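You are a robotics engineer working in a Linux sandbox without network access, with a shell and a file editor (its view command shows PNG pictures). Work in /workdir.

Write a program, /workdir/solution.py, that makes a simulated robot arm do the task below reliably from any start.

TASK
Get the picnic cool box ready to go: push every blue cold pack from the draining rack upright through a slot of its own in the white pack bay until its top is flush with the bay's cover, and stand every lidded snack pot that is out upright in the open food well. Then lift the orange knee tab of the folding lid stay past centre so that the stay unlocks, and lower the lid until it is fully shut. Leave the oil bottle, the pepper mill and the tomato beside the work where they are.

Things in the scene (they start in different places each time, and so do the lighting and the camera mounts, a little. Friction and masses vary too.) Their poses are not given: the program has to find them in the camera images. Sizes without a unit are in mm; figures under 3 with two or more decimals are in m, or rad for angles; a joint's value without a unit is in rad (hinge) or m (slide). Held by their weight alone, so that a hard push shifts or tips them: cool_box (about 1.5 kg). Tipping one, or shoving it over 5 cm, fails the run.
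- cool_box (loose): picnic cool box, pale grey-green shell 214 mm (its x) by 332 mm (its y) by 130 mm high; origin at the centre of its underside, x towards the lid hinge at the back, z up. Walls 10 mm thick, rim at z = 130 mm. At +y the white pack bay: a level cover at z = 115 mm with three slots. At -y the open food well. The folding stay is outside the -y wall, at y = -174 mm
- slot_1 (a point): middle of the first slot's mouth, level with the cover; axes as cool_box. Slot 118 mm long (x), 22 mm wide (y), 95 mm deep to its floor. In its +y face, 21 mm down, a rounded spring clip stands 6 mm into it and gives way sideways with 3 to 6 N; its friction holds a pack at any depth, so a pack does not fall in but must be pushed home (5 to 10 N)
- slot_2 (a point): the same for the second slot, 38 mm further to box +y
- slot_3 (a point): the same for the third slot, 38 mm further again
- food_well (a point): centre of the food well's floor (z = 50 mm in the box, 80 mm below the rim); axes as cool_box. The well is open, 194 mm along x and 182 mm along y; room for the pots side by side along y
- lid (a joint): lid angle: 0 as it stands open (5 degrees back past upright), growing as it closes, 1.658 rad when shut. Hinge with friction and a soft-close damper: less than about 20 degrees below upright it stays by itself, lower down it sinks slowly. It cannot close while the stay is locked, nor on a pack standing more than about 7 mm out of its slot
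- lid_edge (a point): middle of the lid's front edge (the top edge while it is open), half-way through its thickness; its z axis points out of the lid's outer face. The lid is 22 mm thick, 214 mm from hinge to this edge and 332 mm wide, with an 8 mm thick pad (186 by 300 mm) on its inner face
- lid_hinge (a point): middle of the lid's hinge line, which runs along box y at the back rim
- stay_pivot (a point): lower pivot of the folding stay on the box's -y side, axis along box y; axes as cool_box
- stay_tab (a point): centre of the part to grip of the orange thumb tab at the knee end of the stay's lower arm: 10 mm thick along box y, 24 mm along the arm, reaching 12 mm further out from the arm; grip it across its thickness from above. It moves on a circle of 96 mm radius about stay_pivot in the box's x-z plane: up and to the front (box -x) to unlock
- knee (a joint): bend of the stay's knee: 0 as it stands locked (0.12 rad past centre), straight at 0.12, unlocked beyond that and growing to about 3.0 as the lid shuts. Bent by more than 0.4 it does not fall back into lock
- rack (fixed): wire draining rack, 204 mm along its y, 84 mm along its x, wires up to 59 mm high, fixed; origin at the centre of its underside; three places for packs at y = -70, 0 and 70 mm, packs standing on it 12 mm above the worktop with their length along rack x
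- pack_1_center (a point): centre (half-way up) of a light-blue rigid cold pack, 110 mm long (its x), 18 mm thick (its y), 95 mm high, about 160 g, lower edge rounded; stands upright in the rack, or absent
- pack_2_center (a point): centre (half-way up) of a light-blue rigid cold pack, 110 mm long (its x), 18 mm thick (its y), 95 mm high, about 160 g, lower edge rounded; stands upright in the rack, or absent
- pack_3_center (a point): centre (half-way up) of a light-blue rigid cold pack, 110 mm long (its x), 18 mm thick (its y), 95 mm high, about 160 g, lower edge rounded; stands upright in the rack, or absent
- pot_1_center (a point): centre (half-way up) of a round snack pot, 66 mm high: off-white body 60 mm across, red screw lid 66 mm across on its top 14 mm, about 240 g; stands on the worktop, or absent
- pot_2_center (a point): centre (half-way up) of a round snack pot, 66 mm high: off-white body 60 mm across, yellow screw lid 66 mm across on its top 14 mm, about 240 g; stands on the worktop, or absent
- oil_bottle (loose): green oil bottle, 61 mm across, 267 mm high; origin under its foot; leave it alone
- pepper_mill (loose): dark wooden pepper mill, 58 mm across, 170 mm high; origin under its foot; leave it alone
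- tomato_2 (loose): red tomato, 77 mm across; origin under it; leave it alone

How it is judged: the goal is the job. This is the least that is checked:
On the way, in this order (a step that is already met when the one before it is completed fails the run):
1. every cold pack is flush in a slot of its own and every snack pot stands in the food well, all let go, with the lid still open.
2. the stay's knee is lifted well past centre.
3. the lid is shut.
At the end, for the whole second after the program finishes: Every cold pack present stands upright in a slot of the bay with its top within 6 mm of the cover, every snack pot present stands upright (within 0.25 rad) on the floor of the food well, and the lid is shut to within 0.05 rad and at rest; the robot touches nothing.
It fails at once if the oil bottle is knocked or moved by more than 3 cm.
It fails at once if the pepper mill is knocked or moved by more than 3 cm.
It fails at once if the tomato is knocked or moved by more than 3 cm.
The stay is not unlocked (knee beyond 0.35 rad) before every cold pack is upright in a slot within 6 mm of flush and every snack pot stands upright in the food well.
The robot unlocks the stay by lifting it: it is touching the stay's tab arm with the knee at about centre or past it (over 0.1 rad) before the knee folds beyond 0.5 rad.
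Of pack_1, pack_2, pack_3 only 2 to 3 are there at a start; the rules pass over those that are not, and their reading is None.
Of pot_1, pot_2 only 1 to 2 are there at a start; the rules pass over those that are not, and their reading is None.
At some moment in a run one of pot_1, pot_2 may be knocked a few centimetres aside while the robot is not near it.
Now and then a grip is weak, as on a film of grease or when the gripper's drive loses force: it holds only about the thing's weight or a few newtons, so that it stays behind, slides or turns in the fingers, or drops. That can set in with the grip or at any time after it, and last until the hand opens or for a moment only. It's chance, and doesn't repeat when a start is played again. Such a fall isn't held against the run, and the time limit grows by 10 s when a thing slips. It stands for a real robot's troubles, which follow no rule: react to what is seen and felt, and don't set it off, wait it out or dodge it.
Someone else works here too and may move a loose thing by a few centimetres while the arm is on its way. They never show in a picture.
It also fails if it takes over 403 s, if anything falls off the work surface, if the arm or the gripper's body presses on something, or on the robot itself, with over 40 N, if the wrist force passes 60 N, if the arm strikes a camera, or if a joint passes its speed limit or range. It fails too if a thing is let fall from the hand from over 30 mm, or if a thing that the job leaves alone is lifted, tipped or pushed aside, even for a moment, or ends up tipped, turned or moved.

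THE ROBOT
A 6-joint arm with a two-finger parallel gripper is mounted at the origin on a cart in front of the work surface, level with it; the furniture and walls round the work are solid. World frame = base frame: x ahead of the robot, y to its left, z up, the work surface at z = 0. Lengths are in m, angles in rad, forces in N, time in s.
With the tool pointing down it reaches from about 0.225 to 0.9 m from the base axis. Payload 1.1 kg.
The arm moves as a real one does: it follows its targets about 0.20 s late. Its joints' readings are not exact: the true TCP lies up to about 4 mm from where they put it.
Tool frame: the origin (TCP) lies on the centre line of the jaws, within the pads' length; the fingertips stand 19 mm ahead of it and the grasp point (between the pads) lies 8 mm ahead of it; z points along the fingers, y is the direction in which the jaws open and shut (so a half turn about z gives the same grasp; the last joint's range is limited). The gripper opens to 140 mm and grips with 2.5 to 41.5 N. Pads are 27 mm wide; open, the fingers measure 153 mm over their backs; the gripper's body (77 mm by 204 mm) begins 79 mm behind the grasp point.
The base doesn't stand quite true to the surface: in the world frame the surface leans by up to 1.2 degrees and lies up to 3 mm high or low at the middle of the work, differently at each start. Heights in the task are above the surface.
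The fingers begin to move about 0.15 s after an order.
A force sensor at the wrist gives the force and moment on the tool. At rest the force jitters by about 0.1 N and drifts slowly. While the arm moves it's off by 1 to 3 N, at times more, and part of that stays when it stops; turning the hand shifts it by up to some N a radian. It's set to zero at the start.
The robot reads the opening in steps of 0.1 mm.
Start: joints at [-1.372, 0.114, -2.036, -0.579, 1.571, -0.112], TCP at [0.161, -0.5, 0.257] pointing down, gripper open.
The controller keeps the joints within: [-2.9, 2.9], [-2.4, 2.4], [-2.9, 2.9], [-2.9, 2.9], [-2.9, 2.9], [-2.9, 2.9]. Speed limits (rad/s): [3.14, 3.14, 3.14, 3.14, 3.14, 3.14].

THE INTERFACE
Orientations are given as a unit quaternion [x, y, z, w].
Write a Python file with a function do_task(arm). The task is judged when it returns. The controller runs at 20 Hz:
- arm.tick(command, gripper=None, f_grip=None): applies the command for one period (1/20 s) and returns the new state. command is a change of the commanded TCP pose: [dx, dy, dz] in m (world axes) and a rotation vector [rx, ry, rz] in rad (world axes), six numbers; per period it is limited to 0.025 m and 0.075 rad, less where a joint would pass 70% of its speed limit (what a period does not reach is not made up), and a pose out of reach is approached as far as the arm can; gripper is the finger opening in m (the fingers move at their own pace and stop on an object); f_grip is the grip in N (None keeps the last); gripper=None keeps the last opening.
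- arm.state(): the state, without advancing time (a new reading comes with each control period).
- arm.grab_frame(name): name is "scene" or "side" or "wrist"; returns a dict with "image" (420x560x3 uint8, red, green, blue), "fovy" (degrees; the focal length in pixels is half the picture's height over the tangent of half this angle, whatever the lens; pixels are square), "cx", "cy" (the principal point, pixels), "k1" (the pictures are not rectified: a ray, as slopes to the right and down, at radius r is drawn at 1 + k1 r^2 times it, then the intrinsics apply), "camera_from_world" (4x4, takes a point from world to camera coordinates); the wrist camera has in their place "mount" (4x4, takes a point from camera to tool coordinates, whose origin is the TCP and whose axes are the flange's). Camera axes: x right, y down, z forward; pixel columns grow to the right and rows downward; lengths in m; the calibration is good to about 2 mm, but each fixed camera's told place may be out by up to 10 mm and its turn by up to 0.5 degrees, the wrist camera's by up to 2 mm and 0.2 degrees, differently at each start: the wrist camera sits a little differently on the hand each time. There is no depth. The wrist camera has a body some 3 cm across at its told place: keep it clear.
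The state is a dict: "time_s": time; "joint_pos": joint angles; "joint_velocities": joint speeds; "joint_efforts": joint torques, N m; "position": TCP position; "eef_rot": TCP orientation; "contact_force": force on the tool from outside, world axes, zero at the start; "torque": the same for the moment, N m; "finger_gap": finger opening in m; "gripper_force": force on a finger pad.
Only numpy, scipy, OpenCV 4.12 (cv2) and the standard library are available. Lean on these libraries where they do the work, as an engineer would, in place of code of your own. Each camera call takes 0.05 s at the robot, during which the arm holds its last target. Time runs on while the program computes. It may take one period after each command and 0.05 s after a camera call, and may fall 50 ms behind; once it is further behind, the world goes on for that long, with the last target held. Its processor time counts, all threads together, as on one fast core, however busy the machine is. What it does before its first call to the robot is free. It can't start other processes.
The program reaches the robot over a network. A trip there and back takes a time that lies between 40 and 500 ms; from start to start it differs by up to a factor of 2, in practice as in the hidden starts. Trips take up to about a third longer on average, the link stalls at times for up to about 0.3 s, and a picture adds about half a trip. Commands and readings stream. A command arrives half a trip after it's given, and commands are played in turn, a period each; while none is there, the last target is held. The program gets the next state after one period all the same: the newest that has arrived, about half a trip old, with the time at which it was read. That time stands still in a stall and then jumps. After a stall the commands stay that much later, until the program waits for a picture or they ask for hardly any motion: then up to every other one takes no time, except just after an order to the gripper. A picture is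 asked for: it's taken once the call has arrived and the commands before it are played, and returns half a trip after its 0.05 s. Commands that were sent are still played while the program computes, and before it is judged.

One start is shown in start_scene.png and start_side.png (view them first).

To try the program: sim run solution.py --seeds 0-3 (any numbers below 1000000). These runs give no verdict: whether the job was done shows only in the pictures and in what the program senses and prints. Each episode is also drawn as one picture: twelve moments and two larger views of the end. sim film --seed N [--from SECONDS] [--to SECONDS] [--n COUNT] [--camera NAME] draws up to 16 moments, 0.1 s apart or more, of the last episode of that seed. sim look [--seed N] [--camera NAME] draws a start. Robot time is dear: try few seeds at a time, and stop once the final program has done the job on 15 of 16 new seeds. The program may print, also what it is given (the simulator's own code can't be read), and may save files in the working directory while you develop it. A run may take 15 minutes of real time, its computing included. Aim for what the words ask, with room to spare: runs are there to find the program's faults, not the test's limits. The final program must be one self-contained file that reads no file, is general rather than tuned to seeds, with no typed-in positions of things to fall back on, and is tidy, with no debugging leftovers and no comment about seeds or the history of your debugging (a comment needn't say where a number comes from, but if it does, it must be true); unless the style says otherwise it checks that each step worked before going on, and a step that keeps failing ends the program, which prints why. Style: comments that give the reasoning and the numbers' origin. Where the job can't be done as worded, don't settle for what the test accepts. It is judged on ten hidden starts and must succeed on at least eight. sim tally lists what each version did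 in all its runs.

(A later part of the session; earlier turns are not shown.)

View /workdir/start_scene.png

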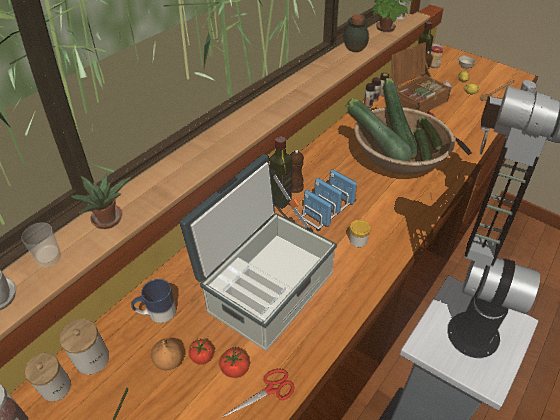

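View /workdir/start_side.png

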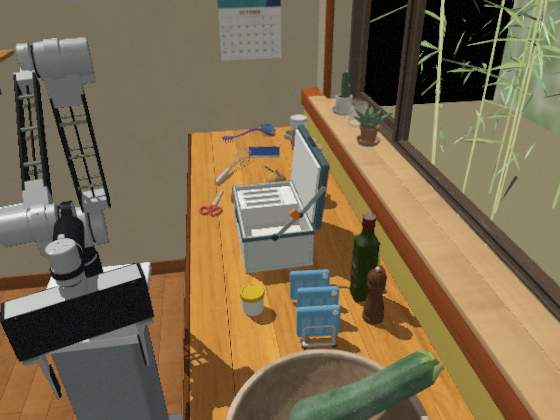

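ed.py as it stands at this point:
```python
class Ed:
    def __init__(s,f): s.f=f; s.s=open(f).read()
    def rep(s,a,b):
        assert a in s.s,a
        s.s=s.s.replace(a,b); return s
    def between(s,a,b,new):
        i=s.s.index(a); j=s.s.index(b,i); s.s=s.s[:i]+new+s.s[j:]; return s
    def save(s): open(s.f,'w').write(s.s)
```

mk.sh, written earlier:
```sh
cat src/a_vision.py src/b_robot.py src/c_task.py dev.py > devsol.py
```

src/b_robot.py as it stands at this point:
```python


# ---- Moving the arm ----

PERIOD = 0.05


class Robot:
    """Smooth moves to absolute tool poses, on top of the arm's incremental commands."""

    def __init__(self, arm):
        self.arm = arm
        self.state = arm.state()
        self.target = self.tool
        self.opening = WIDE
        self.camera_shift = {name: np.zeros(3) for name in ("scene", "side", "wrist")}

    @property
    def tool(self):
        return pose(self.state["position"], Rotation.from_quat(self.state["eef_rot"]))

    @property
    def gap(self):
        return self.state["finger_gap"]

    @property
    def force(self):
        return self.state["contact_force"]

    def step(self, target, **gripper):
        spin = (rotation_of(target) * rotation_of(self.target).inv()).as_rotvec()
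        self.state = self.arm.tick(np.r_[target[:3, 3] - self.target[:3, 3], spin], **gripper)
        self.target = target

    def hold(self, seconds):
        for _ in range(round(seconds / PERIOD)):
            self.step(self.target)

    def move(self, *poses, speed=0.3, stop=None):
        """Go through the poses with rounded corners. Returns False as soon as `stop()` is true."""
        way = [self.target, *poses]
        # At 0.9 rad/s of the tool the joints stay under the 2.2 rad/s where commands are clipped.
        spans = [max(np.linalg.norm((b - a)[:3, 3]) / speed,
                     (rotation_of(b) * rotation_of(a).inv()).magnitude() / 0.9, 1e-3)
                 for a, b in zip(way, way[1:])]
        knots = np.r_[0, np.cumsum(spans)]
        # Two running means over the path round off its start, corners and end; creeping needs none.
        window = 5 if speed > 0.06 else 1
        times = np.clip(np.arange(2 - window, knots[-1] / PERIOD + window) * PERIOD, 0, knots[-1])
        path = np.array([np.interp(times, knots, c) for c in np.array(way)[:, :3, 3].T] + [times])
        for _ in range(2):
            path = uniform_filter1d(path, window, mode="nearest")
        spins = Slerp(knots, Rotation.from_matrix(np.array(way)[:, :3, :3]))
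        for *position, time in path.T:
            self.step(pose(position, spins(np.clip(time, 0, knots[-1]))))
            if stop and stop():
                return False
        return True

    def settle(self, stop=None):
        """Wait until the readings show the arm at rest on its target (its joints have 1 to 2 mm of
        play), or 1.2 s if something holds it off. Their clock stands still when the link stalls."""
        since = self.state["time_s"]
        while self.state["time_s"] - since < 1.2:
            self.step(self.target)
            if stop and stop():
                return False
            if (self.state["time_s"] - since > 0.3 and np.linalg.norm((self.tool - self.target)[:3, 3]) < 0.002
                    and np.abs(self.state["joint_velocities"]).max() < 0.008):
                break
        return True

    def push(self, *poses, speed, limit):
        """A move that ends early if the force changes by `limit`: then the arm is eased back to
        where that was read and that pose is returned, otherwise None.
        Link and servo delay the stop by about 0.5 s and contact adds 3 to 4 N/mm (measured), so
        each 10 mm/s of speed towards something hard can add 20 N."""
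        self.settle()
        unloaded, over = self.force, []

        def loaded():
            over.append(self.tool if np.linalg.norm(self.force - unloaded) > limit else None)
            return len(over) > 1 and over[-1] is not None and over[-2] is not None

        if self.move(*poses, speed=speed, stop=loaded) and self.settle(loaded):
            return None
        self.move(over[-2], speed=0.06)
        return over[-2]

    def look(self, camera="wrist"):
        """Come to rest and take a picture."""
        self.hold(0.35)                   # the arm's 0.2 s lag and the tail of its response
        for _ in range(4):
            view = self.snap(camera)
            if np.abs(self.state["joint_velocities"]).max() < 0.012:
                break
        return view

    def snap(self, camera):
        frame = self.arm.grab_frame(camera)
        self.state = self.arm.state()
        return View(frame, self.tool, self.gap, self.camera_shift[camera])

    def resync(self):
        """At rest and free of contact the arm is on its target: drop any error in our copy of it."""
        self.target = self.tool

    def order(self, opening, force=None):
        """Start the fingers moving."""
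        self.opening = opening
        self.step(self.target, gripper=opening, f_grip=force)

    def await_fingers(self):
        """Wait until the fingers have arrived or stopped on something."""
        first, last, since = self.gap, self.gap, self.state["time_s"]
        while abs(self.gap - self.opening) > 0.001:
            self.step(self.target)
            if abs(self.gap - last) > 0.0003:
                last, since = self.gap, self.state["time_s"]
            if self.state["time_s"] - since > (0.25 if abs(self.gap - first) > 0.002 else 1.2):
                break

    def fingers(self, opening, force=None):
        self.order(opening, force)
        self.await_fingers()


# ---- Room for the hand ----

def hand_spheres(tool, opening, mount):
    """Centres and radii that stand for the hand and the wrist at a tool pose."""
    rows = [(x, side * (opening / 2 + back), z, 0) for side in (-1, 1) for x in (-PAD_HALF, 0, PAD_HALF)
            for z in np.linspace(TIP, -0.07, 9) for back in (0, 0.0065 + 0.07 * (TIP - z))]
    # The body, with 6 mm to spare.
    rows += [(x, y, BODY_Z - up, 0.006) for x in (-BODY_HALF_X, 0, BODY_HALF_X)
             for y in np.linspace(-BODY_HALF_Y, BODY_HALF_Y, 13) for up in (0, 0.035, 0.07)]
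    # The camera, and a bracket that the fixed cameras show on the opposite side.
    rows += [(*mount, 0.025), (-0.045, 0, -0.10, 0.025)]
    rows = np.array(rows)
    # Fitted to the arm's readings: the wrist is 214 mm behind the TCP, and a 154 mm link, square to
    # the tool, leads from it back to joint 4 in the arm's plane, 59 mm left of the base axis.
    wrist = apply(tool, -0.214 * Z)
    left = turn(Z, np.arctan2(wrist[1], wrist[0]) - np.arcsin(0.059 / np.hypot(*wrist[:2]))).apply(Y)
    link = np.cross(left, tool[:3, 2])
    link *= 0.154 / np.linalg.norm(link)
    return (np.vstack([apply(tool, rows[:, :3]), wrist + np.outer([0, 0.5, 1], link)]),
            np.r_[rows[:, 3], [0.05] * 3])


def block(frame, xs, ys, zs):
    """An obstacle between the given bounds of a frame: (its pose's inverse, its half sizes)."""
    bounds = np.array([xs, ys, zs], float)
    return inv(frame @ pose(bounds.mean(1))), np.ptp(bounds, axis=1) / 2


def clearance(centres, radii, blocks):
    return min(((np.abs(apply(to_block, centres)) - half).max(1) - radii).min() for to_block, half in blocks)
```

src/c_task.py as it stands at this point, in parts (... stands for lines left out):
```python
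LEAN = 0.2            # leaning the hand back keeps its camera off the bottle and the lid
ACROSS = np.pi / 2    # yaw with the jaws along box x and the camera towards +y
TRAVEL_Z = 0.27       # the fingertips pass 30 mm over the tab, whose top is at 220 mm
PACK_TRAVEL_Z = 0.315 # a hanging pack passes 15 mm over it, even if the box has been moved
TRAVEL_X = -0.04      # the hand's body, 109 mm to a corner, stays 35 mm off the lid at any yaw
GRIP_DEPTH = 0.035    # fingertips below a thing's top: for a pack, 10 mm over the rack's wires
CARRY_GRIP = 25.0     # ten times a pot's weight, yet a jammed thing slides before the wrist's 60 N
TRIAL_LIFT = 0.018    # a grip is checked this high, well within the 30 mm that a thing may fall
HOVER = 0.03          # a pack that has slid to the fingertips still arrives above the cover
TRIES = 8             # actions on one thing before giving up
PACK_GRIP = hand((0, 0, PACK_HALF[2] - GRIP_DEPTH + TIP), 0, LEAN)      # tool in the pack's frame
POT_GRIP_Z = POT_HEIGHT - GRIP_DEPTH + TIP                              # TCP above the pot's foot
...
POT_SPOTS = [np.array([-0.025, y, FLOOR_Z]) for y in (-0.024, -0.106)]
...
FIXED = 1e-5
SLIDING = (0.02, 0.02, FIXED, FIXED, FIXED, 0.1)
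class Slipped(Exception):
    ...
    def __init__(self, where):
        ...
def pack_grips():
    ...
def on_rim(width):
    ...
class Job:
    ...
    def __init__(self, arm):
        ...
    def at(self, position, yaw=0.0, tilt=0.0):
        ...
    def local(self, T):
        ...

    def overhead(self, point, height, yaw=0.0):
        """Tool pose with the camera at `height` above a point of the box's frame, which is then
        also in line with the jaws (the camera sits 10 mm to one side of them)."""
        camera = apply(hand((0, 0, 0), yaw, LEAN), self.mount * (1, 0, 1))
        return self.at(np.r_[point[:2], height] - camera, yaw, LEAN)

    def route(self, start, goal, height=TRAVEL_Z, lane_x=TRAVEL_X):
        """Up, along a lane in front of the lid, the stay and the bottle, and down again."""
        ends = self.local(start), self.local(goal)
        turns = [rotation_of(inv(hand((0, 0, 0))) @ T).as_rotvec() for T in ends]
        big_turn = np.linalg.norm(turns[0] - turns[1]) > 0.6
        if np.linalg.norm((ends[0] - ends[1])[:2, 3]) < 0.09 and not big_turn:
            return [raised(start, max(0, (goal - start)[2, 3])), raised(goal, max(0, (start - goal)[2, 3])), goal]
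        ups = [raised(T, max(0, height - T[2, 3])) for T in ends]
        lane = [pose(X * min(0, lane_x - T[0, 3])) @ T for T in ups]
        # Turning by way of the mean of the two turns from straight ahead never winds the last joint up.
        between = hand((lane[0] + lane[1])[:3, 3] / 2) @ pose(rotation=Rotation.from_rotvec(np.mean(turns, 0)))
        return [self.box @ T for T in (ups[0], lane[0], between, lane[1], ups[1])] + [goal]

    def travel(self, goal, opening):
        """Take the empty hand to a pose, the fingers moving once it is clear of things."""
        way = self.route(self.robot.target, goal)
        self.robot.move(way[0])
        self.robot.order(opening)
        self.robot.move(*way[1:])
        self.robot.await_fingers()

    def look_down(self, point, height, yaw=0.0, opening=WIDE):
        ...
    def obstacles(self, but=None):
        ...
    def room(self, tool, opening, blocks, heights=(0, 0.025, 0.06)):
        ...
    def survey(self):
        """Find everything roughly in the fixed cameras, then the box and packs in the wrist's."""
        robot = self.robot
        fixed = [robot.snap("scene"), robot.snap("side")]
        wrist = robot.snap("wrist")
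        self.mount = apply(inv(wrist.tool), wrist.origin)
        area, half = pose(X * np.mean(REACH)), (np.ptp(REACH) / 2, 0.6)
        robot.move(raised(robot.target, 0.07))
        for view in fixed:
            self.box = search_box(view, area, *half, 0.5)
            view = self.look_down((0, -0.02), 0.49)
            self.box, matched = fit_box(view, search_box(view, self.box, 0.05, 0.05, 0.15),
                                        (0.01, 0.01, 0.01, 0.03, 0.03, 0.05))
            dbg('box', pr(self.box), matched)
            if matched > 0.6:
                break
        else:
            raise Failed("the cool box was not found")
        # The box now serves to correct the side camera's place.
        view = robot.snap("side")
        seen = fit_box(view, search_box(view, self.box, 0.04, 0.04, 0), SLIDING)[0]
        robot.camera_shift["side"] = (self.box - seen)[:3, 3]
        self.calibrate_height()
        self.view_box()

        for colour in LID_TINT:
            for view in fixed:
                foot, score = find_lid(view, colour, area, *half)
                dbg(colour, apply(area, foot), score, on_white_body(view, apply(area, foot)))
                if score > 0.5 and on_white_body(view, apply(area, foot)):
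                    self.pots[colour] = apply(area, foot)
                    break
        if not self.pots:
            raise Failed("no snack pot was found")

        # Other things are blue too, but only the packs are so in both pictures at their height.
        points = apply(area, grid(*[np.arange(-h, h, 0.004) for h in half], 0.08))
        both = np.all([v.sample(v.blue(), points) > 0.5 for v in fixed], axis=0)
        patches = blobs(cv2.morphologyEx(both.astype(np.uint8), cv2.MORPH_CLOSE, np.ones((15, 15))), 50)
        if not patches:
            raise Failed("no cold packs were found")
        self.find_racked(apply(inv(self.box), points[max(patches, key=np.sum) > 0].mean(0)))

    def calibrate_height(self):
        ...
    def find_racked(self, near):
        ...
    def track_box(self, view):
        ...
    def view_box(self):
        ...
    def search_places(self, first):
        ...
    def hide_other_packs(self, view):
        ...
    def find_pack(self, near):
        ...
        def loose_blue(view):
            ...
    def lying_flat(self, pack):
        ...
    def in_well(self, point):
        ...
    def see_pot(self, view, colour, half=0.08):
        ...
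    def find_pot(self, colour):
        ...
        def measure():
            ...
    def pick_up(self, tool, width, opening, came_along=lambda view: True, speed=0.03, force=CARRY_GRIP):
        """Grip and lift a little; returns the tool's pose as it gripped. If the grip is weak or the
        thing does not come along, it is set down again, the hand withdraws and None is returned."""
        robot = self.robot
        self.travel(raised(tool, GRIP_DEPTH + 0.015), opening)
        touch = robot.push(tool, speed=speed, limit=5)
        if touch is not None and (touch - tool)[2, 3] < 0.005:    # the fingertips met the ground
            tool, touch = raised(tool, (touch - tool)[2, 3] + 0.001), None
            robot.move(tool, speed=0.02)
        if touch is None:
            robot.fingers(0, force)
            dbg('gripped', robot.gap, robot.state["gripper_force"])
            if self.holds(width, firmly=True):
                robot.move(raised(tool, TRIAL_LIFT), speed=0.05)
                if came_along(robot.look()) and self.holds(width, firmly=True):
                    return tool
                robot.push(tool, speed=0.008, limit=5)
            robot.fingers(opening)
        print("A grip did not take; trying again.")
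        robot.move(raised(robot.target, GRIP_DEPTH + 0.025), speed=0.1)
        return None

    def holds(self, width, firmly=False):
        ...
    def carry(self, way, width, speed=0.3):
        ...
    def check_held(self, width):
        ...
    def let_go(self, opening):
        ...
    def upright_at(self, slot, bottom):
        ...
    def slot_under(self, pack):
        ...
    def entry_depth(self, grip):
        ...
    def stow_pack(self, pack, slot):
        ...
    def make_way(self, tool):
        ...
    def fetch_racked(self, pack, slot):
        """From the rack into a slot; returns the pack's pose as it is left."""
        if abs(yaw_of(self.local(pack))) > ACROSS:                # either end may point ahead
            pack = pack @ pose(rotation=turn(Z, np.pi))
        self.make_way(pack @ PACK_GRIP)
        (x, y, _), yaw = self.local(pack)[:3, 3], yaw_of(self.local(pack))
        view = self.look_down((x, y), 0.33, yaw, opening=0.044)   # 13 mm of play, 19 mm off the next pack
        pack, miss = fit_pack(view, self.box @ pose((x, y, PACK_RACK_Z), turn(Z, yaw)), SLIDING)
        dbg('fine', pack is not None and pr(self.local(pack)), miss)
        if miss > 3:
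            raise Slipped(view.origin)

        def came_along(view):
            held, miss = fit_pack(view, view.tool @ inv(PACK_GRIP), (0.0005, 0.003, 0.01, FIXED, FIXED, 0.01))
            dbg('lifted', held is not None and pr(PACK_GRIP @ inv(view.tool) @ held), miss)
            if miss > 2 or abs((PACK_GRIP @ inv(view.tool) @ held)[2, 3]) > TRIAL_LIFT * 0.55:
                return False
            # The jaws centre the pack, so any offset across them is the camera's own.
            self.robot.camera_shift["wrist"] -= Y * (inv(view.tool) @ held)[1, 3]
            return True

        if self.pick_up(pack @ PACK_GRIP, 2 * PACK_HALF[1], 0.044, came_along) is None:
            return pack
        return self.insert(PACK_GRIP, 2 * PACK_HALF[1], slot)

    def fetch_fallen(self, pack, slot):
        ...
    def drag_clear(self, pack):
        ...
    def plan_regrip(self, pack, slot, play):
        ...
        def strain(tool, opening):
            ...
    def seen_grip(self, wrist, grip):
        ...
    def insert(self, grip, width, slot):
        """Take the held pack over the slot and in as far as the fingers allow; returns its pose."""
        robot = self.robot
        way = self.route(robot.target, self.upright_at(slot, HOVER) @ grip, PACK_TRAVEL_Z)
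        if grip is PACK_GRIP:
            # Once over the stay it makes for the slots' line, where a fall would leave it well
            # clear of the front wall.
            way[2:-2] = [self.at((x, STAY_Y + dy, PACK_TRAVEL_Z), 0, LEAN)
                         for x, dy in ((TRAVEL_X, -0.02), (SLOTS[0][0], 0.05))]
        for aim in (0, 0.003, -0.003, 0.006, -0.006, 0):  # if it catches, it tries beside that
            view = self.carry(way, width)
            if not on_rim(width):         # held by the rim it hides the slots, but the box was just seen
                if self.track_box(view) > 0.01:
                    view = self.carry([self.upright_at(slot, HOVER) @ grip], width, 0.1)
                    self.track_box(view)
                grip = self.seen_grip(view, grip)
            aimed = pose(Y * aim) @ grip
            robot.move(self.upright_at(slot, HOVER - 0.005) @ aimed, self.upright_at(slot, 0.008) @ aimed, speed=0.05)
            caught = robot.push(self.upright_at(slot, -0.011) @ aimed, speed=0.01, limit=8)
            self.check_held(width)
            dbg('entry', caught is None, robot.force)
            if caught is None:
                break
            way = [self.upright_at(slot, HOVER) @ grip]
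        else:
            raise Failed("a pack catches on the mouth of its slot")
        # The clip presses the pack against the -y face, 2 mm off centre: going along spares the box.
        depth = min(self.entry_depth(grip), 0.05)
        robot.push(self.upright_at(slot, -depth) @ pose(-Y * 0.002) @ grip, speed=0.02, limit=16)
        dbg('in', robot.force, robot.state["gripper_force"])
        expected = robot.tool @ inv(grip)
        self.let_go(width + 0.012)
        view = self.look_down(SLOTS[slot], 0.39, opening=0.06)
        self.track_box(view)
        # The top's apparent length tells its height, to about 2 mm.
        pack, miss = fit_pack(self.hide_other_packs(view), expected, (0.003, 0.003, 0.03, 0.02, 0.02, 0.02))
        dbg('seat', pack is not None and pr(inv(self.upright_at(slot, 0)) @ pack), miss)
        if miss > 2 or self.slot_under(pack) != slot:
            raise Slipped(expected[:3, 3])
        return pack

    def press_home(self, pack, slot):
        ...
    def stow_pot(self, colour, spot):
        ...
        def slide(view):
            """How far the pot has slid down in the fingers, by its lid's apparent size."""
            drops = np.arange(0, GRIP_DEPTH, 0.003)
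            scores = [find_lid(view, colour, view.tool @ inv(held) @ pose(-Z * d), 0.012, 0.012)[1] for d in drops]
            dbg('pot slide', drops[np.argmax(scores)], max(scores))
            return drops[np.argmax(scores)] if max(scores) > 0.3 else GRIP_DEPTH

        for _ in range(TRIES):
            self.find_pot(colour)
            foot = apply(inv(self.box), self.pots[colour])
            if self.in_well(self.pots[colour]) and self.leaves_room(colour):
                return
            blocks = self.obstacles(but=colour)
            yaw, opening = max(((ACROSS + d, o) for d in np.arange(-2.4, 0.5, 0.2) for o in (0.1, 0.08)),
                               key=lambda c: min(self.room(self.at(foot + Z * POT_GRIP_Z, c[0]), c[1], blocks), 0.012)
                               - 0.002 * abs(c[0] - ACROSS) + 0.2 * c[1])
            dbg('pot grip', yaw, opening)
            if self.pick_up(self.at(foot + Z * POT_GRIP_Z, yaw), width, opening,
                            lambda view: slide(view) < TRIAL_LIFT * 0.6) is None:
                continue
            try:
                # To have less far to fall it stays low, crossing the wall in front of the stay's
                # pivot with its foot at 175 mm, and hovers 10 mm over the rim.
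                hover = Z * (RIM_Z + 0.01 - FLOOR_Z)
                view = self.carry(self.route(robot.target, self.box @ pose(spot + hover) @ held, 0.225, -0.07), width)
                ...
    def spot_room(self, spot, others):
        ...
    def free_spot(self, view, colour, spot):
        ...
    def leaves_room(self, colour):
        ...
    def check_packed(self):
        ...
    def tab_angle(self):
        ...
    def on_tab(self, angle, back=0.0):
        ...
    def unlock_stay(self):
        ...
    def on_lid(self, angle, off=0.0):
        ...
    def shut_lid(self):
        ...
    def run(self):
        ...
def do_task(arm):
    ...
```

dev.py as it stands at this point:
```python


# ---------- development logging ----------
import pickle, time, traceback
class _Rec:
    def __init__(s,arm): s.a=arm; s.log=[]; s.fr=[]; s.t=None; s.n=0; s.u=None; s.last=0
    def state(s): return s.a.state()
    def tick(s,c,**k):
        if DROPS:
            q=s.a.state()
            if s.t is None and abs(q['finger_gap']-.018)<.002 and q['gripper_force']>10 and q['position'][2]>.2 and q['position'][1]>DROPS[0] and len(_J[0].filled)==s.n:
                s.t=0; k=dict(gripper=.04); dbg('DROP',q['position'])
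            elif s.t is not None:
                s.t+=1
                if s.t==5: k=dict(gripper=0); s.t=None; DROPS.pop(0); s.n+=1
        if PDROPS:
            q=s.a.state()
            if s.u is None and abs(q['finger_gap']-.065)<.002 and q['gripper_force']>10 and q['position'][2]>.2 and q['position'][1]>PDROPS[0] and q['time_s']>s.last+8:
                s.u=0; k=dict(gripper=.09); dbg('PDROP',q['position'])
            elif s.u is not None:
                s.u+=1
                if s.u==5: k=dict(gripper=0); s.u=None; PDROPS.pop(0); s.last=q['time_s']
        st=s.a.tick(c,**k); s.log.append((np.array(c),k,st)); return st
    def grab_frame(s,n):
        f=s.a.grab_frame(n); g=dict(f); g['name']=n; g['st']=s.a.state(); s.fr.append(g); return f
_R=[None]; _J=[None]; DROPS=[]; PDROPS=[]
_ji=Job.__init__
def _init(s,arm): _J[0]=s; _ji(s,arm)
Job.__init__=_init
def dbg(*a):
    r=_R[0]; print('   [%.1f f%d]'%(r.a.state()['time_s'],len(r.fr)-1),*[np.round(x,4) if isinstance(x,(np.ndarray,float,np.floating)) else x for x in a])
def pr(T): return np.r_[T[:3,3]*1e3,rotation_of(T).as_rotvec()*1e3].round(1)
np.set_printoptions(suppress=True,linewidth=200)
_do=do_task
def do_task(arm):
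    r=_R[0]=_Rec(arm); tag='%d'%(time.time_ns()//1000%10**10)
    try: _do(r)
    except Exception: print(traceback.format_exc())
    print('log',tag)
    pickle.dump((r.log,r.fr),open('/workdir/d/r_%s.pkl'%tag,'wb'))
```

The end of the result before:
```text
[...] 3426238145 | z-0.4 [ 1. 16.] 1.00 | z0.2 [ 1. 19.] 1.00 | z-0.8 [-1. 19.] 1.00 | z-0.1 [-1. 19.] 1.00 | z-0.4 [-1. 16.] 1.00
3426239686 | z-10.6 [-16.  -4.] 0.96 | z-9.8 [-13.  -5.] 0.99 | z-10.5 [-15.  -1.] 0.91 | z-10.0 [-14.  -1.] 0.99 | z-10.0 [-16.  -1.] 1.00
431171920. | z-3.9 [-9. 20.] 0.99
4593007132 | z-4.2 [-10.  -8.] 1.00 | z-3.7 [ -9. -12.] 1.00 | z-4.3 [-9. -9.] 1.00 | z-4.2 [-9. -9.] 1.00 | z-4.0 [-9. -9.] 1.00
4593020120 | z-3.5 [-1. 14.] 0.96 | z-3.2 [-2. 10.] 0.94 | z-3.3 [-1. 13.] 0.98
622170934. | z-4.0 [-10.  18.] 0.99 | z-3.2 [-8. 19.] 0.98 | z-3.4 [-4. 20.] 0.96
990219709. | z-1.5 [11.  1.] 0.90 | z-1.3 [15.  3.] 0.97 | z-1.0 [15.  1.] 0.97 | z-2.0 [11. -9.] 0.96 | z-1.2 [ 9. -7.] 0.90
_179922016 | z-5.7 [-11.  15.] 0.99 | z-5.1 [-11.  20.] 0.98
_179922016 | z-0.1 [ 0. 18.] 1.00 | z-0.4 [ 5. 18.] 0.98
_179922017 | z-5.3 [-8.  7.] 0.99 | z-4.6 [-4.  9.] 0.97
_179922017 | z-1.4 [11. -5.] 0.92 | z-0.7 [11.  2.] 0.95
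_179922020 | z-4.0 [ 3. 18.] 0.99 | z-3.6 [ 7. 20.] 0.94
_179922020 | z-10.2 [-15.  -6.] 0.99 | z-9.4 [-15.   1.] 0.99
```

```bash
cd /workdir; python3 - <<'E'
from ed import Ed
e=Ed('src/b_robot.py')
e.rep("        self.opening = WIDE\n","        self.opening, self.grip_force = WIDE, None\n")
e.rep("        self.opening = opening\n","        self.opening, self.grip_force = opening, force or self.grip_force\n").save()
e=Ed('src/c_task.py')
e.rep('''        robot = self.robot
        if firmly:
            return abs(robot.gap - width) < 0.004 and robot.state["gripper_force"] > CARRY_GRIP / 2''','''        """Whether a thing of this width is between the fingers; `firmly`: squarely, and with the
        force that was ordered (a sound grip reads within 2% of it)."""
        robot = self.robot
        if firmly:
            return abs(robot.gap - width) < 0.004 and robot.state["gripper_force"] > 0.85 * robot.grip_force''')
e.rep("abs((PACK_GRIP @ inv(view.tool) @ held)[2, 3]) > TRIAL_LIFT * 0.55","(PACK_GRIP @ inv(view.tool) @ held)[2, 3] < -TRIAL_LIFT / 2")
e.rep("        pack, miss = fit_pack(view, self.box @ pose((x, y, PACK_RACK_Z), turn(Z, yaw)), SLIDING)",
"""        # The box's tilt gives the rack's height to about 3 mm; the top's apparent length refines that.
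        pack, miss = fit_pack(view, self.box @ pose((x, y, PACK_RACK_Z), turn(Z, yaw)),
                              (0.02, 0.02, 0.004, FIXED, FIXED, 0.1))""")
e.rep("height=TRAVEL_Z, lane_x=TRAVEL_X):","height=TRAVEL_Z):").rep("min(0, lane_x - T[0, 3])","min(0, TRAVEL_X - T[0, 3])")
e.rep('''    def travel(self, goal, opening):''','''    def route_in(self, goal, height, crossing_x):
        """As route(), but a load from outside crosses the wall at `crossing_x`, in front of the tab,
        and then makes for the goal's line, where a fall would leave it clear of the front wall."""
        way = self.route(self.robot.target, goal, height)
        if self.local(self.robot.target)[1, 3] < STAY_Y - 0.04:
            places = (crossing_x, -0.04), (crossing_x, 0.02), (self.local(goal)[0, 3], 0.06)
            way[2:-2] = [pose(apply(self.box, (x, STAY_Y + dy, height)), rotation_of(goal)) for x, dy in places]
        return way

    def travel(self, goal, opening):''')
e.between("        way = self.route(robot.target, self.upright_at(slot, HOVER)","        for aim in",'''        hover = self.upright_at(slot, HOVER) @ grip
        if grip is PACK_GRIP:
            way = self.route_in(hover, PACK_TRAVEL_Z, TRAVEL_X)
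        else:
            way = self.route(robot.target, hover, PACK_TRAVEL_Z)
''')
e.rep("self.route(robot.target, self.box @ pose(spot + hover) @ held, 0.225, -0.07)","self.route_in(self.box @ pose(spot + hover) @ held, 0.225, -0.06)")
e.rep("""crossing the wall in front of the stay's
                # pivot with its foot at 175 mm, and hovers 10 mm over the rim.""","""its foot at 175 mm and the fingers 40 mm
                # in front of the tab, and it hovers 10 mm over the rim.""")
e.save()
e=Ed('dev.py')
e.rep("s.log.append((np.array(c),k,st));","s.log.append((np.array(c),k,st)); s.bx.append(_J[0].box);").rep("s.fr=[];","s.fr=[]; s.bx=[];")
e.rep("    print('log',tag)","""    print('log',tag); pickle.dump(r.bx,open('/workdir/d/b_%s.pkl'%tag,'wb'))""").save()
E
cat > clr.py <<'E'
import sys,pickle
exec(open('src/a_vision.py').read()+open('src/b_robot.py').read())
for tag in sys.argv[1:]:
    L,F=pickle.load(open('d/r_%s.pkl'%tag,'rb')); B=pickle.load(open('d/b_%s.pkl'%tag,'rb')); mount=F[2]['mount'][:3,3]
    tend=[s['time_s'] for c,k,s in L if k.get('f_grip')==4]; tend=tend[0]-4 if tend else 1e9; best={}
    ev=[];pf=0;cmd=0
    for (c,k,s),b in list(zip(L,B)):
        cmd=k.get('f_grip') or cmd
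        if s['finger_gap']>.005 and pf>.9*cmd and 1<s['gripper_force']<.8*cmd: ev.append((round(s['time_s'],1),round(s['gripper_force'],1)))
        pf=s['gripper_force']
    for (c,k,s),b in list(zip(L,B))[::2]:
        if b is None or s['time_s']>tend: continue
        T=pose(s['position'],Rotation.from_quat(s['eef_rot'])); C,R=hand_spheres(T,s['finger_gap'],mount); R=np.where(R==.006,0,np.where(R==.025,.015,R))
        for n,bl in (('lid',block(b@pose(HINGE,turn(Y,LID_SHUT-np.pi/2)),(-.008,.022),(-.166,.166),(0,.214))),('stay',block(b@pose(PIVOT,turn(Y,-.82)),(-.01,.22),(-.005,.005),(-.015,.02)))):
            d=clearance(C,R,[bl]); best[n]=min(best.get(n,(9,0)),(round(float(d)*1e3,1),s['time_s'])) if n in best else (round(float(d)*1e3,1),s['time_s'])
    Q=np.array([s['joint_pos'] for c,k,s in L]); print(tag,best,'qmax',np.abs(Q).max(0).round(2),'force drops',ev)
E
sh mk.sh; time sim run devsol.py --seeds 13-16 > o1.txt; grep -vE "spare|pot slide|track|racked|pot grip|see pot" o1.txt | cut -c1-170; python3 clr.py $(grep " log " o1.txt | awk '{print $2}')
```

```text
seed 13: ran (225.38 s, 3.86 s of it while the program computed)
  peaks (forces smoothed over 0.04 s; joint_speed as a share of its limit): {'wrist_N': 20.26, 'joint_speed': 0.62}; upsets: ['cool_box was moved 32 mm at 8.9 s', 'pot_1 
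  printed:
       [7.2 f3] box [574.4 203.5  -3.6  -1.2  13.9 -57.8] 0.9634
       [11.9 f4] touch 0.003
       [15.1 f5] red [ 0.4419 -0.3071  0.    ] 0.8041 True
       [15.1 f5] yellow [ 0.4462 -0.1579  0.    ] 0.7557 True
    The stay is in the hand's way; easing the box 9 mm aside.
       [31.1 f8] fine [  77.3 -291.1   60.2   -0.     0.   -88.6] 0.3979
       [35.8 f8] gripped 0.018 24.6883
       [36.8 f9] lifted [ 0.2 -2.2  2.   0.   0.   1.8] 0.1711
       [41.0 f12] side [ 2.6 -0.  -3.5 -0.   5.6 -0. ] 0.2609
       [41.0 f12] wrist [ 0.5  0.   0.9 -0.   0.   2.4] 0.1999
       [44.5 f12] entry True [ 0.4971 -0.6173 -1.8133]
       [47.2 f12] in [0.2642 3.4009 1.1873] 24.9023
       [50.6 f13] seat [ -0.3  -2.2 -46.2   2.2   6.3   0.7] 0.1729
       [58.1 f13] pressed -0.0003 [-4.5124 -3.1119 12.5157]
       [62.4 f14] fine [  71.4 -361.4   59.4   -0.     0.   -80.1] 0.4231
       [67.2 f14] gripped 0.0178 24.9622
       [68.2 f15] lifted [ 0.1  0.1  2.8 -0.   0.   0.3] 0.2456
       [72.5 f17] side [ 0.4 -0.  -3.6 -0.  21.6  0. ] 0.2865
       [72.5 f17] wrist [ 0.6 -0.1  1.5  0.   0.  -1.4] 0.059
       [75.8 f17] entry True [ 0.0954  0.566  -1.4206]
       [78.6 f17] in [0.5181 1.4915 1.2622] 24.9626
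       [82.0 f18] seat [ -0.4  -2.4 -46.    1.4   2.4   5.7] 0.1732
       [89.4 f18] pressed -0.0001 [-5.2196 -2.9468 12.4113]
       [94.2 f19] fine [  67.2 -431.6   59.6    0.     0.   -90.7] 0.2842
       [98.9 f19] gripped 0.0178 24.9474
       [99.9 f20] lifted [ 0.1 -0.1  2.6  0.   0.   2.2] 0.2359
       [104.5 f22] side [ 1.6 -0.  -2.2 -0.  38.7  0. ] 1.5877
       [104.5 f22] wrist [ 0.3  0.2  1.3 -0.   0.   0.1] 0.0641
       [107.8 f22] entry True [ 0.3475 -0.186  -1.639 ]
       [110.5 f22] in [0.7293 1.46   1.0378] 24.9458
       [113.9 f23] seat [  0.1  -1.9 -47.5   1.4   0.1   0.5] 0.0655
       [121.3 f23] pressed 0.0 [-3.9386 -3.2547 11.9268]
       [132.3 f24] gripped 0.0651 14.7706
    A grip did not take; trying again.
       [144.9 f25] gripped 0.0649 24.9989
       [152.8 f27] pot down [ 0.7  0.9 -1.6 -3.7  1.2 -0.7] 0.0649
       [168.5 f29] gripped 0.0649 25.0018
       [177.2 f31] pot down [ 0.5  1.1 -1.8 -3.8  0.6 -0.5] 0.0649
       [185.6 f34] tab pixels 70 0.8309
       [192.1 f35] tab 0.01 [ 0.2723 -1.7224 -0.4536]
       [197.8 f35] swung 0.01 [ 0.3223 -5.4206  0.584 ]
       [202.3 f37] tab pixels 70 1.3849
       [222.2 f37] lid -0.0006 [-7.9743 -3.2539 17.1778]
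    Done: 3 packs and 2 pots are in, and the lid is shut.
    log 5322146531
seed 14: stopped at 403.01 s: out of time (403.01 s, 8.86 s of it while the program computed)
  peaks (forces smoothed over 0.04 s; joint_speed as a share of its limit): {'wrist_N': 16.97, 'joint_speed': 0.41}; upsets: ['pot_2 knocked at 52.5 s']
  printed:
       [7.8 f3] box [572.2 179.7  -7.  -14.4  -4.6  85.5] 0.9525
       [12.5 f4] touch 0.0042
       [15.4 f5] red [ 0.4444 -0.1246  0.    ] 0.8242 True
       [15.4 f5] yellow [ 0.4444 -0.293   0.    ] 0.7102 True
       [20.8 f7] fine [  17.6 -317.9   61.7    0.    -0.   -14.1] 0.1624
       [25.6 f7] gripped 0.018 24.6939
       [26.8 f8] lifted [ 0.2 -1.5  1.6  0.   0.  -0.8] 0.1777
       [30.8 f10] side [ -8.7  -0.  -29.   -0.   -6.1   0. ] 0.3361
       [30.8 f10] wrist [ 5.3  0.7 11.2 -0.   0.   0.1] 1.0912
       [34.7 f10] entry True [ 0.3905 -0.4031 -1.5106]
       [37.5 f10] in [-6.3049 -0.5641 15.3158] 25.0023
       [41.5 f11] seat [ -5.2  -1.6 -14.3   4.5 -17.5   2.7] 0.2578
       [52.1 f16] found pack [ -13.8   49.6  148.6    5.7 -151.     0.2] 0.7588 [-0.1504 -0.0057  0.9886]
       [52.1 f16] plan True -0.0118 0.018 [  -18.5    49.4   179.8 -3127.     -0.3  -236.5] [ -12.    51.   140.  3141.6    0.    -0. ] 2.986 3.1265
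       [59.8 f16] gripped 0.018 24.832
       [62.8 f19] side [-10.5  -0.  -29.2  -0.   26.6  -0. ] 0.4638
       [62.8 f19] wrist [ 5.8  1.   8.7 -0.  -0.  -0. ] 0.7273
       [66.7 f19] entry True [-0.1414  0.0944 -1.5182]
       [69.1 f19] in [-5.8029 -0.8812 12.309 ] 25.0003
       [72.9 f20] seat [  3.1  -0.1 -13.9   3.1 -12.1 -24.7] 0.6167
       [83.6 f25] found pack [  -2.2   51.4  154.8  -47.1 -294.1   -4. ] 1.2386 [-0.2897  0.047   0.956 ]
       [83.7 f25] plan True -0.0114 0.018 [ -11.4   52.9  184.9 3061.2   -6.2  453.5] [ -12.    51.   140.  3141.6   -0.    -0. ] 2.8366 3.1265
       [91.4 f25] gripped 0.0178 24.93
       [94.5 f28] side [ -9.2  -0.  -27.8  -0.  -57.2  -0. ] 0.3673
       [94.5 f28] wrist [ 4.8  1.1  5.   0.  -0.  -1.5] 0.477
       [98.5 f28] entry True [-0.0028  0.192  -1.6608]
       [100.8 f28] in [-5.3382  0.3543  9.7852] 25.0003
       [105.1 f29] seat [ -8.4   0.6 -23.1   1.7  -6.8 -38.1] 1.0297
       [115.7 f34] found pack [ -15.9   51.4  145.6  -57.6 -156.5   -7.7] 0.9327 [-0.1556  0.0579  0.9861]
       [115.8 f34] plan True -0.0118 0.018 [ -20.8   53.3  176.6 3074.6  -11.9  241.2] [  -12.     51.    140.  -3141.6    -0.      0. ] 2.965 3.1265
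       [123.5 f34] gripped 0.0178 24.976
       [126.5 f37] side [ -0.7  -0.  -25.2   0.  187.3  -0. ] 0.8604
       [126.5 f37] wrist [-3.1  0.5  6.7  0.  -0.  -8.1] 0.6847
       [130.4 f37] entry True [ 0.3326  0.0726 -1.6902]
       [133.9 f37] in [-5.5206 -0.8801  9.93  ] 25.0003
       [138.1 f38] seat [ -9.5  -2.4 -24.5   4.  -32.7   6.8] 0.4489
       [148.8 f43] found pack [ -16.4   49.4  144.1   23.6 -261.5    8.5] 1.4274 [-0.2584 -0.0244  0.9657]
       [148.8 f43] plan True -0.0116 0.018 [  -24.5    48.7   174.5 -3091.5   -13.3  -406.6] [  -12.     51.    140.  -3141.6     0.      0. ] 2.8751 3.1265
       [156.5 f43] gripped 0.018 24.7202
       [159.6 f46] side [ -4.3  -0.  -30.    0.  131.6   0. ] 0.8551
       [159.6 f46] wrist [ -1.4   0.6  11.2   0.    0.  -12.7] 0.4907
       [163.6 f46] entry True [-0.0552  0.0242 -1.6951]
       [166.5 f46] in [-6.3537 -0.3049 13.4201] 25.0012
       [170.2 f47] seat [ -5.9  -2.2 -17.9   3.2 -17.7   6.2] 0.0954
       [180.9 f52] found pack [ -13.3   49.5  147.    14.2 -173.6    1.3] 0.834 [-0.1727 -0.0143  0.9849]
       [180.9 f52] plan True -0.0118 0.018 [  -18.7    49.    178.  -3115.6    -2.   -271. ] [  -12.     51.    140.  -3141.6    -0.      0. ] 2.9631 3.1265
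       [188.6 f52] gripped 0.018 24.7402
       [192.5 f56] side [ -3.2  -0.  -25.7   0.  141.8  -0. ] 0.6933
       [192.5 f56] wrist [-2.1  0.6 10.1  0.   0.  -6.6] 0.5505
       [196.3 f56] entry True [-0.0701 -0.411  -1.7547]
       [199.9 f56] in [-6.1589 -0.7099 12.1241] 25.0024
       [203.5 f57] seat [ -7.2  -2.  -20.6   3.7 -30.   10.3] 0.2174
       [214.2 f62] found pack [ -14.8   49.5  147.4   18.  -210.3    4.8] 0.8553 [-0.2087 -0.0184  0.9778]
       [214.2 f62] plan True -0.0117 0.018 [  -21.3    48.9   178.2 -3106.3    -7.5  -327.8] [ -12.    51.   140.  3141.6    0.    -0. ] 2.9263 3.1265
       [221.9 f62] gripped 0.018 24.7331
       [225.0 f65] side [ -5.9  -0.  -30.    0.   28.5  -0. ] 0.9328
       [225.0 f65] wrist [ 0.1 -0.5  1.7 -0.   0.  -0.5] 0.0764
       [228.6 f65] entry True [-0.3035  0.0549 -1.4446]
       [231.4 f65] in [-0.2626  0.5455  0.7157] 24.7339
       [236.1 f67] seat [ -0.7  -2.4 -50.    2.    0.9   5.6] 0.2432
       [243.7 f67] pressed -0.0002 [-4.0529 -3.2828  9.3525]
       [248.0 f68] fine [ -17.5 -392.2   60.9    0.     0.    52.3] 0.252
       [252.8 f68] gripped 0.0178 24.9395
       [254.0 f69] lifted [ 0.2 -0.2  2.8  0.   0.  -0.1] 0.1783
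       [258.3 f71] side [  3.3  -0.  -20.3   0.  386.1  -0. ] 0.4501
       [258.3 f71] wrist [-7.8  0.9 -2.6  0.  -0.  -3.9] 0.5854
       [262.2 f71] entry True [-0.5213 -0.0803 -2.0073]
       [265.1 f71] in [-4.0322 -2.9801 10.7118] 24.9425
       [268.9 f72] seat [ -9.9  -2.8 -22.4   3.5 -13.5  -3.8] 0.7963
       [279.5 f77] found pack [ -19.7   87.5  138.9   27.9 2726.8   42.4] 1.4452 [ 0.4028  0.0256 -0.9149]
       [279.5 f77] plan False 0.0058 0.11 [ -29.9  102.8  163.1 1796.1 1479.4 -313.6] [  -20.     61.1   140.  -1760.  -1760.   -729. ] 2.2911 2.3704
       [288.9 f77] gripped 0.1096 39.9794
       [300.2 f79] plan True -0.0024 0.11 [  -20.    112.9   140.   1760.  -1760.    729. ] [  -12.    73.   144. -1760.  1760.   729.] 2.3419 2.3704
       [311.4 f79] gripped 0.1098 39.9468
       [320.3 f82] entry True [-0.5872  0.1909 -2.0126]
       [322.9 f82] in [-0.9115  2.9877  0.9559] 39.9167
       [329.5 f84] seat [ -1.1  -2.2 -29.    4.   -4.6   3.2] 0.1491
       [337.9 f84] pressed -0.0007 [-3.7266 -3.8599  9.1481]
       [342.9 f86] fine [  -7.4 -461.    60.6    0.     0.    44.3] 0.4082
       [347.8 f86] gripped 0.0178 24.9686
       [348.9 f87] lifted [ 0.1  0.1  1.4 -0.   0.   0.2] 0.115
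       [353.6 f89] side [-10.6  -0.  -26.8  -0.  -32.2  -0. ] 3.168
       [353.6 f89] wrist [ 0.2 -0.3  1.7  0.   0.  -0.9] 0.2139
       [357.1 f89] entry True [-0.4721  0.1175 -1.4372]
       [360.0 f89] in [-0.7299 -0.2127  0.0368] 24.9764
       [364.1 f90] seat [ -0.6  -2.1 -49.5   0.7   3.    6.8] 0.1849
       [371.4 f90] pressed 0.0001 [-4.2414 -2.2098  9.798 ]
       [383.0 f91] gripped 0.0649 24.9998
       [391.4 f93] pot down [ 0.6  1.1 -1.8 -4.2  0.9 -0.5] 0.0649
seed 15: ran (186.57 s, 2.6 s of it while the program computed)
  peaks (forces smoothed over 0.04 s; joint_speed as a share of its limit): {'wrist_N': 18.37, 'joint_speed': 0.63}; upsets: ['pot_2 knocked at 37.6 s']
  printed:
       [7.4 f3] box [ 566.9  205.4   -4.6   13.5    2.9 -110.3] 0.997
       [12.6 f4] touch 0.0019
       [15.5 f5] red [ 0.4466 -0.1334  0.    ] 0.8633 True
       [15.5 f5] yellow [ 0.4487 -0.2866  0.    ] 0.8331 True
       [21.2 f7] fine [ 106.7 -423.1   61.8    0.    -0.    66.4] 0.1893
       [25.9 f7] gripped 0.0178 24.9883
       [27.0 f8] lifted [0.3 0.7 4.7 0.  0.  1.4] 0.2268
       [31.6 f10] side [  0.2   0.   -2.   -0.  -21.5   0. ] 0.1715
       [31.6 f10] wrist [ 1.3 -0.   0.8  0.   0.   5.5] 0.0863
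       [35.1 f10] entry True [-0.7776 -0.0401 -1.0407]
       [38.1 f10] in [0.1296 2.8384 2.0336] 24.9885
       [41.7 f11] seat [ -0.3  -2.3 -49.4   0.9  11.7   0.9] 0.3076
       [49.0 f11] pressed -0.0001 [-5.6933 -3.3021 12.3799]
       [53.9 f12] fine [ 104.2 -493.4   60.6   -0.    -0.    60.3] 0.3535
       [58.7 f12] gripped 0.0178 24.9652
       [59.8 f13] lifted [ 0.5 -0.1  3.2  0.   0.   5.8] 0.4052
       [64.7 f15] side [-1.3  0.  -1.4 -0.  22.4 -0. ] 0.1603
       [64.7 f15] wrist [0.9 0.4 1.4 0.  0.  2. ] 0.6267
       [68.1 f15] entry True [-0.1239 -0.1151 -1.2129]
       [71.0 f15] in [-0.2728  0.1337  0.3871] 24.9803
       [74.7 f16] seat [ -0.6  -2.2 -47.9   1.3   4.    3.9] 0.2488
       [82.2 f16] pressed -0.0001 [-4.5862 -2.9318 12.0623]
       [93.3 f17] gripped 0.0648 24.9996
       [101.6 f19] pot down [ 0.7  1.  -0.5 -3.9  1.4 -0.6] 0.0648
       [117.0 f21] gripped 0.0649 20.6152
    A grip did not take; trying again.
       [128.6 f22] gripped 0.0648 24.9998
       [137.6 f24] pot down [ 0.5  1.1 -0.7 -4.   1.  -0.5] 0.0648
       [146.0 f27] tab pixels 72 0.8778
       [152.6 f28] tab 0.01 [ 0.1654 -3.3964  0.8013]
       [158.4 f28] swung 0.01 [ 1.7996 -1.8837  5.8973]
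       [163.1 f30] tab pixels 70 1.421
       [183.2 f30] lid -0.0002 [1.7166 0.1772 2.217 ]
    Done: 2 packs and 2 pots are in, and the lid is shut.
    log 5322644821
seed 16: ran (174.36 s, 2.02 s of it while the program computed)
  peaks (forces smoothed over 0.04 s; joint_speed as a share of its limit): {'wrist_N': 11.54, 'joint_speed': 0.61}; upsets: ['cool_box was moved 20 mm at 8.1 s']
  printed:
       [6.4 f3] box [561.8 183.7  -2.8 -12.7   8.9 -37.5] 0.9954
       [11.0 f4] touch 0.0028
       [14.0 f5] red [0.5428 0.5176 0.    ] 0.2568 False
       [14.0 f5] red [0.8634 0.1729 0.    ] 0.1831 False
       [14.0 f5] yellow [ 0.4419 -0.0965  0.    ] 0.8251 True
       [19.2 f7] fine [  53.1 -343.9   61.2   -0.     0.   151.4] 0.5615
       [23.7 f7] gripped 0.018 24.8594
       [24.8 f8] lifted [ 0.2 -1.2  5.3  0.   0.  -0.8] 0.2188
       [28.7 f10] side [ -0.3   0.   -2.8  -0.  -38.9   0. ] 0.3105
       [28.7 f10] wrist [ 1.2  0.4  0.9 -0.   0.   0.2] 0.0352
       [32.1 f10] entry True [ 0.5395 -0.3703 -1.148 ]
       [34.8 f10] in [-0.1168  2.0868  0.4726] 24.9219
       [38.1 f11] seat [ -0.1  -2.1 -48.6   1.7   0.7   0.6] 0.1286
       [45.4 f11] pressed -0.0002 [-3.224  -2.2411  9.8953]
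       [49.8 f12] fine [  58.3 -414.8   61.4   -0.    -0.   150.4] 0.3712
       [54.4 f12] gripped 0.0178 24.9805
       [55.4 f13] lifted [ 0.1 -0.   4.1  0.   0.  -0.3] 0.2171
       [59.8 f15] side [-0.1  0.  -4.5 -0.  15.7  0. ] 0.4177
       [59.8 f15] wrist [ 0.7  0.2  1.7 -0.   0.   0. ] 0.7672
       [63.1 f15] entry True [ 0.0817  0.2866 -1.1228]
       [65.9 f15] in [-0.1871  1.6949  0.3482] 24.9836
       [69.3 f16] seat [ -0.2  -2.1 -47.8   0.9   1.8  -2.3] 0.035
       [76.5 f16] pressed -0.0001 [-3.5615 -2.4643 10.1841]
       [81.3 f17] fine [  58.4 -485.6   61.1   -0.    -0.   144.8] 0.1402
       [85.8 f17] gripped 0.0178 24.9983
       [86.9 f18] lifted [ 0.1  0.3  3.3 -0.   0.   0.1] 0.1277
       [91.6 f20] side [-1.5  0.  -2.9  0.   7.7 -0. ] 0.3813
       [91.6 f20] wrist [ 0.5  0.1  1.8  0.   0.  -1.2] 0.7697
       [94.9 f20] entry True [-0.0583 -0.0307 -1.3615]
       [97.7 f20] in [-0.3653  0.7355  0.4266] 25.0083
       [101.0 f21] seat [ -0.6  -1.8 -47.5   1.1   3.2   4.1] 0.1059
       [108.4 f21] pressed 0.0 [-3.8733 -2.4355 10.2031]
       [119.2 f22] gripped 0.0648 24.9993
       [127.1 f24] pot down [ 0.8  1.3 -0.9 -4.9  1.2 -0.6] 0.0648
       [134.9 f27] tab pixels 79 0.8589
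       [141.4 f28] tab 0.01 [-0.5227 -1.0389  0.9151]
       [147.0 f28] swung 0.01 [1.0513 1.4285 4.6542]
       [151.4 f30] tab pixels 74 1.4039
       [171.2 f30] lid -0.0004 [ 1.8152 -0.7001  2.5151]
    Done: 3 packs and 1 pots are in, and the lid is shut.
    log 5322216273
seed 13 drawn, picture: /workdir/pics/film_28_13.png
seed 14 drawn, picture: /workdir/pics/film_28_14.png
seed 15 drawn, picture: /workdir/pics/film_28_15.png
seed 16 drawn, picture: /workdir/pics/film_28_16.png
4 run
5322146531 {'lid': (23.3, 177.5417), 'stay': (4.9, 36.4083)} qmax [1.37 0.63 2.55 2.04 1.69 2.11] force drops [(132.2, 19.1), (222.3, 2.4)]
5322644821 {'lid': (23.5, 137.9417), 'stay': (19.1, 132.7833)} qmax [1.37 0.69 2.55 2.08 1.7  1.9 ] force drops [(182.8, 3.1)]
5322216273 {'lid': (24.4, 127.175), 'stay': (30.7, 122.0167)} qmax [1.37 0.67 2.48 2.   1.69 1.9 ] force drops []

real	11m4.955s
user	0m0.048s
sys	0m0.012s
```

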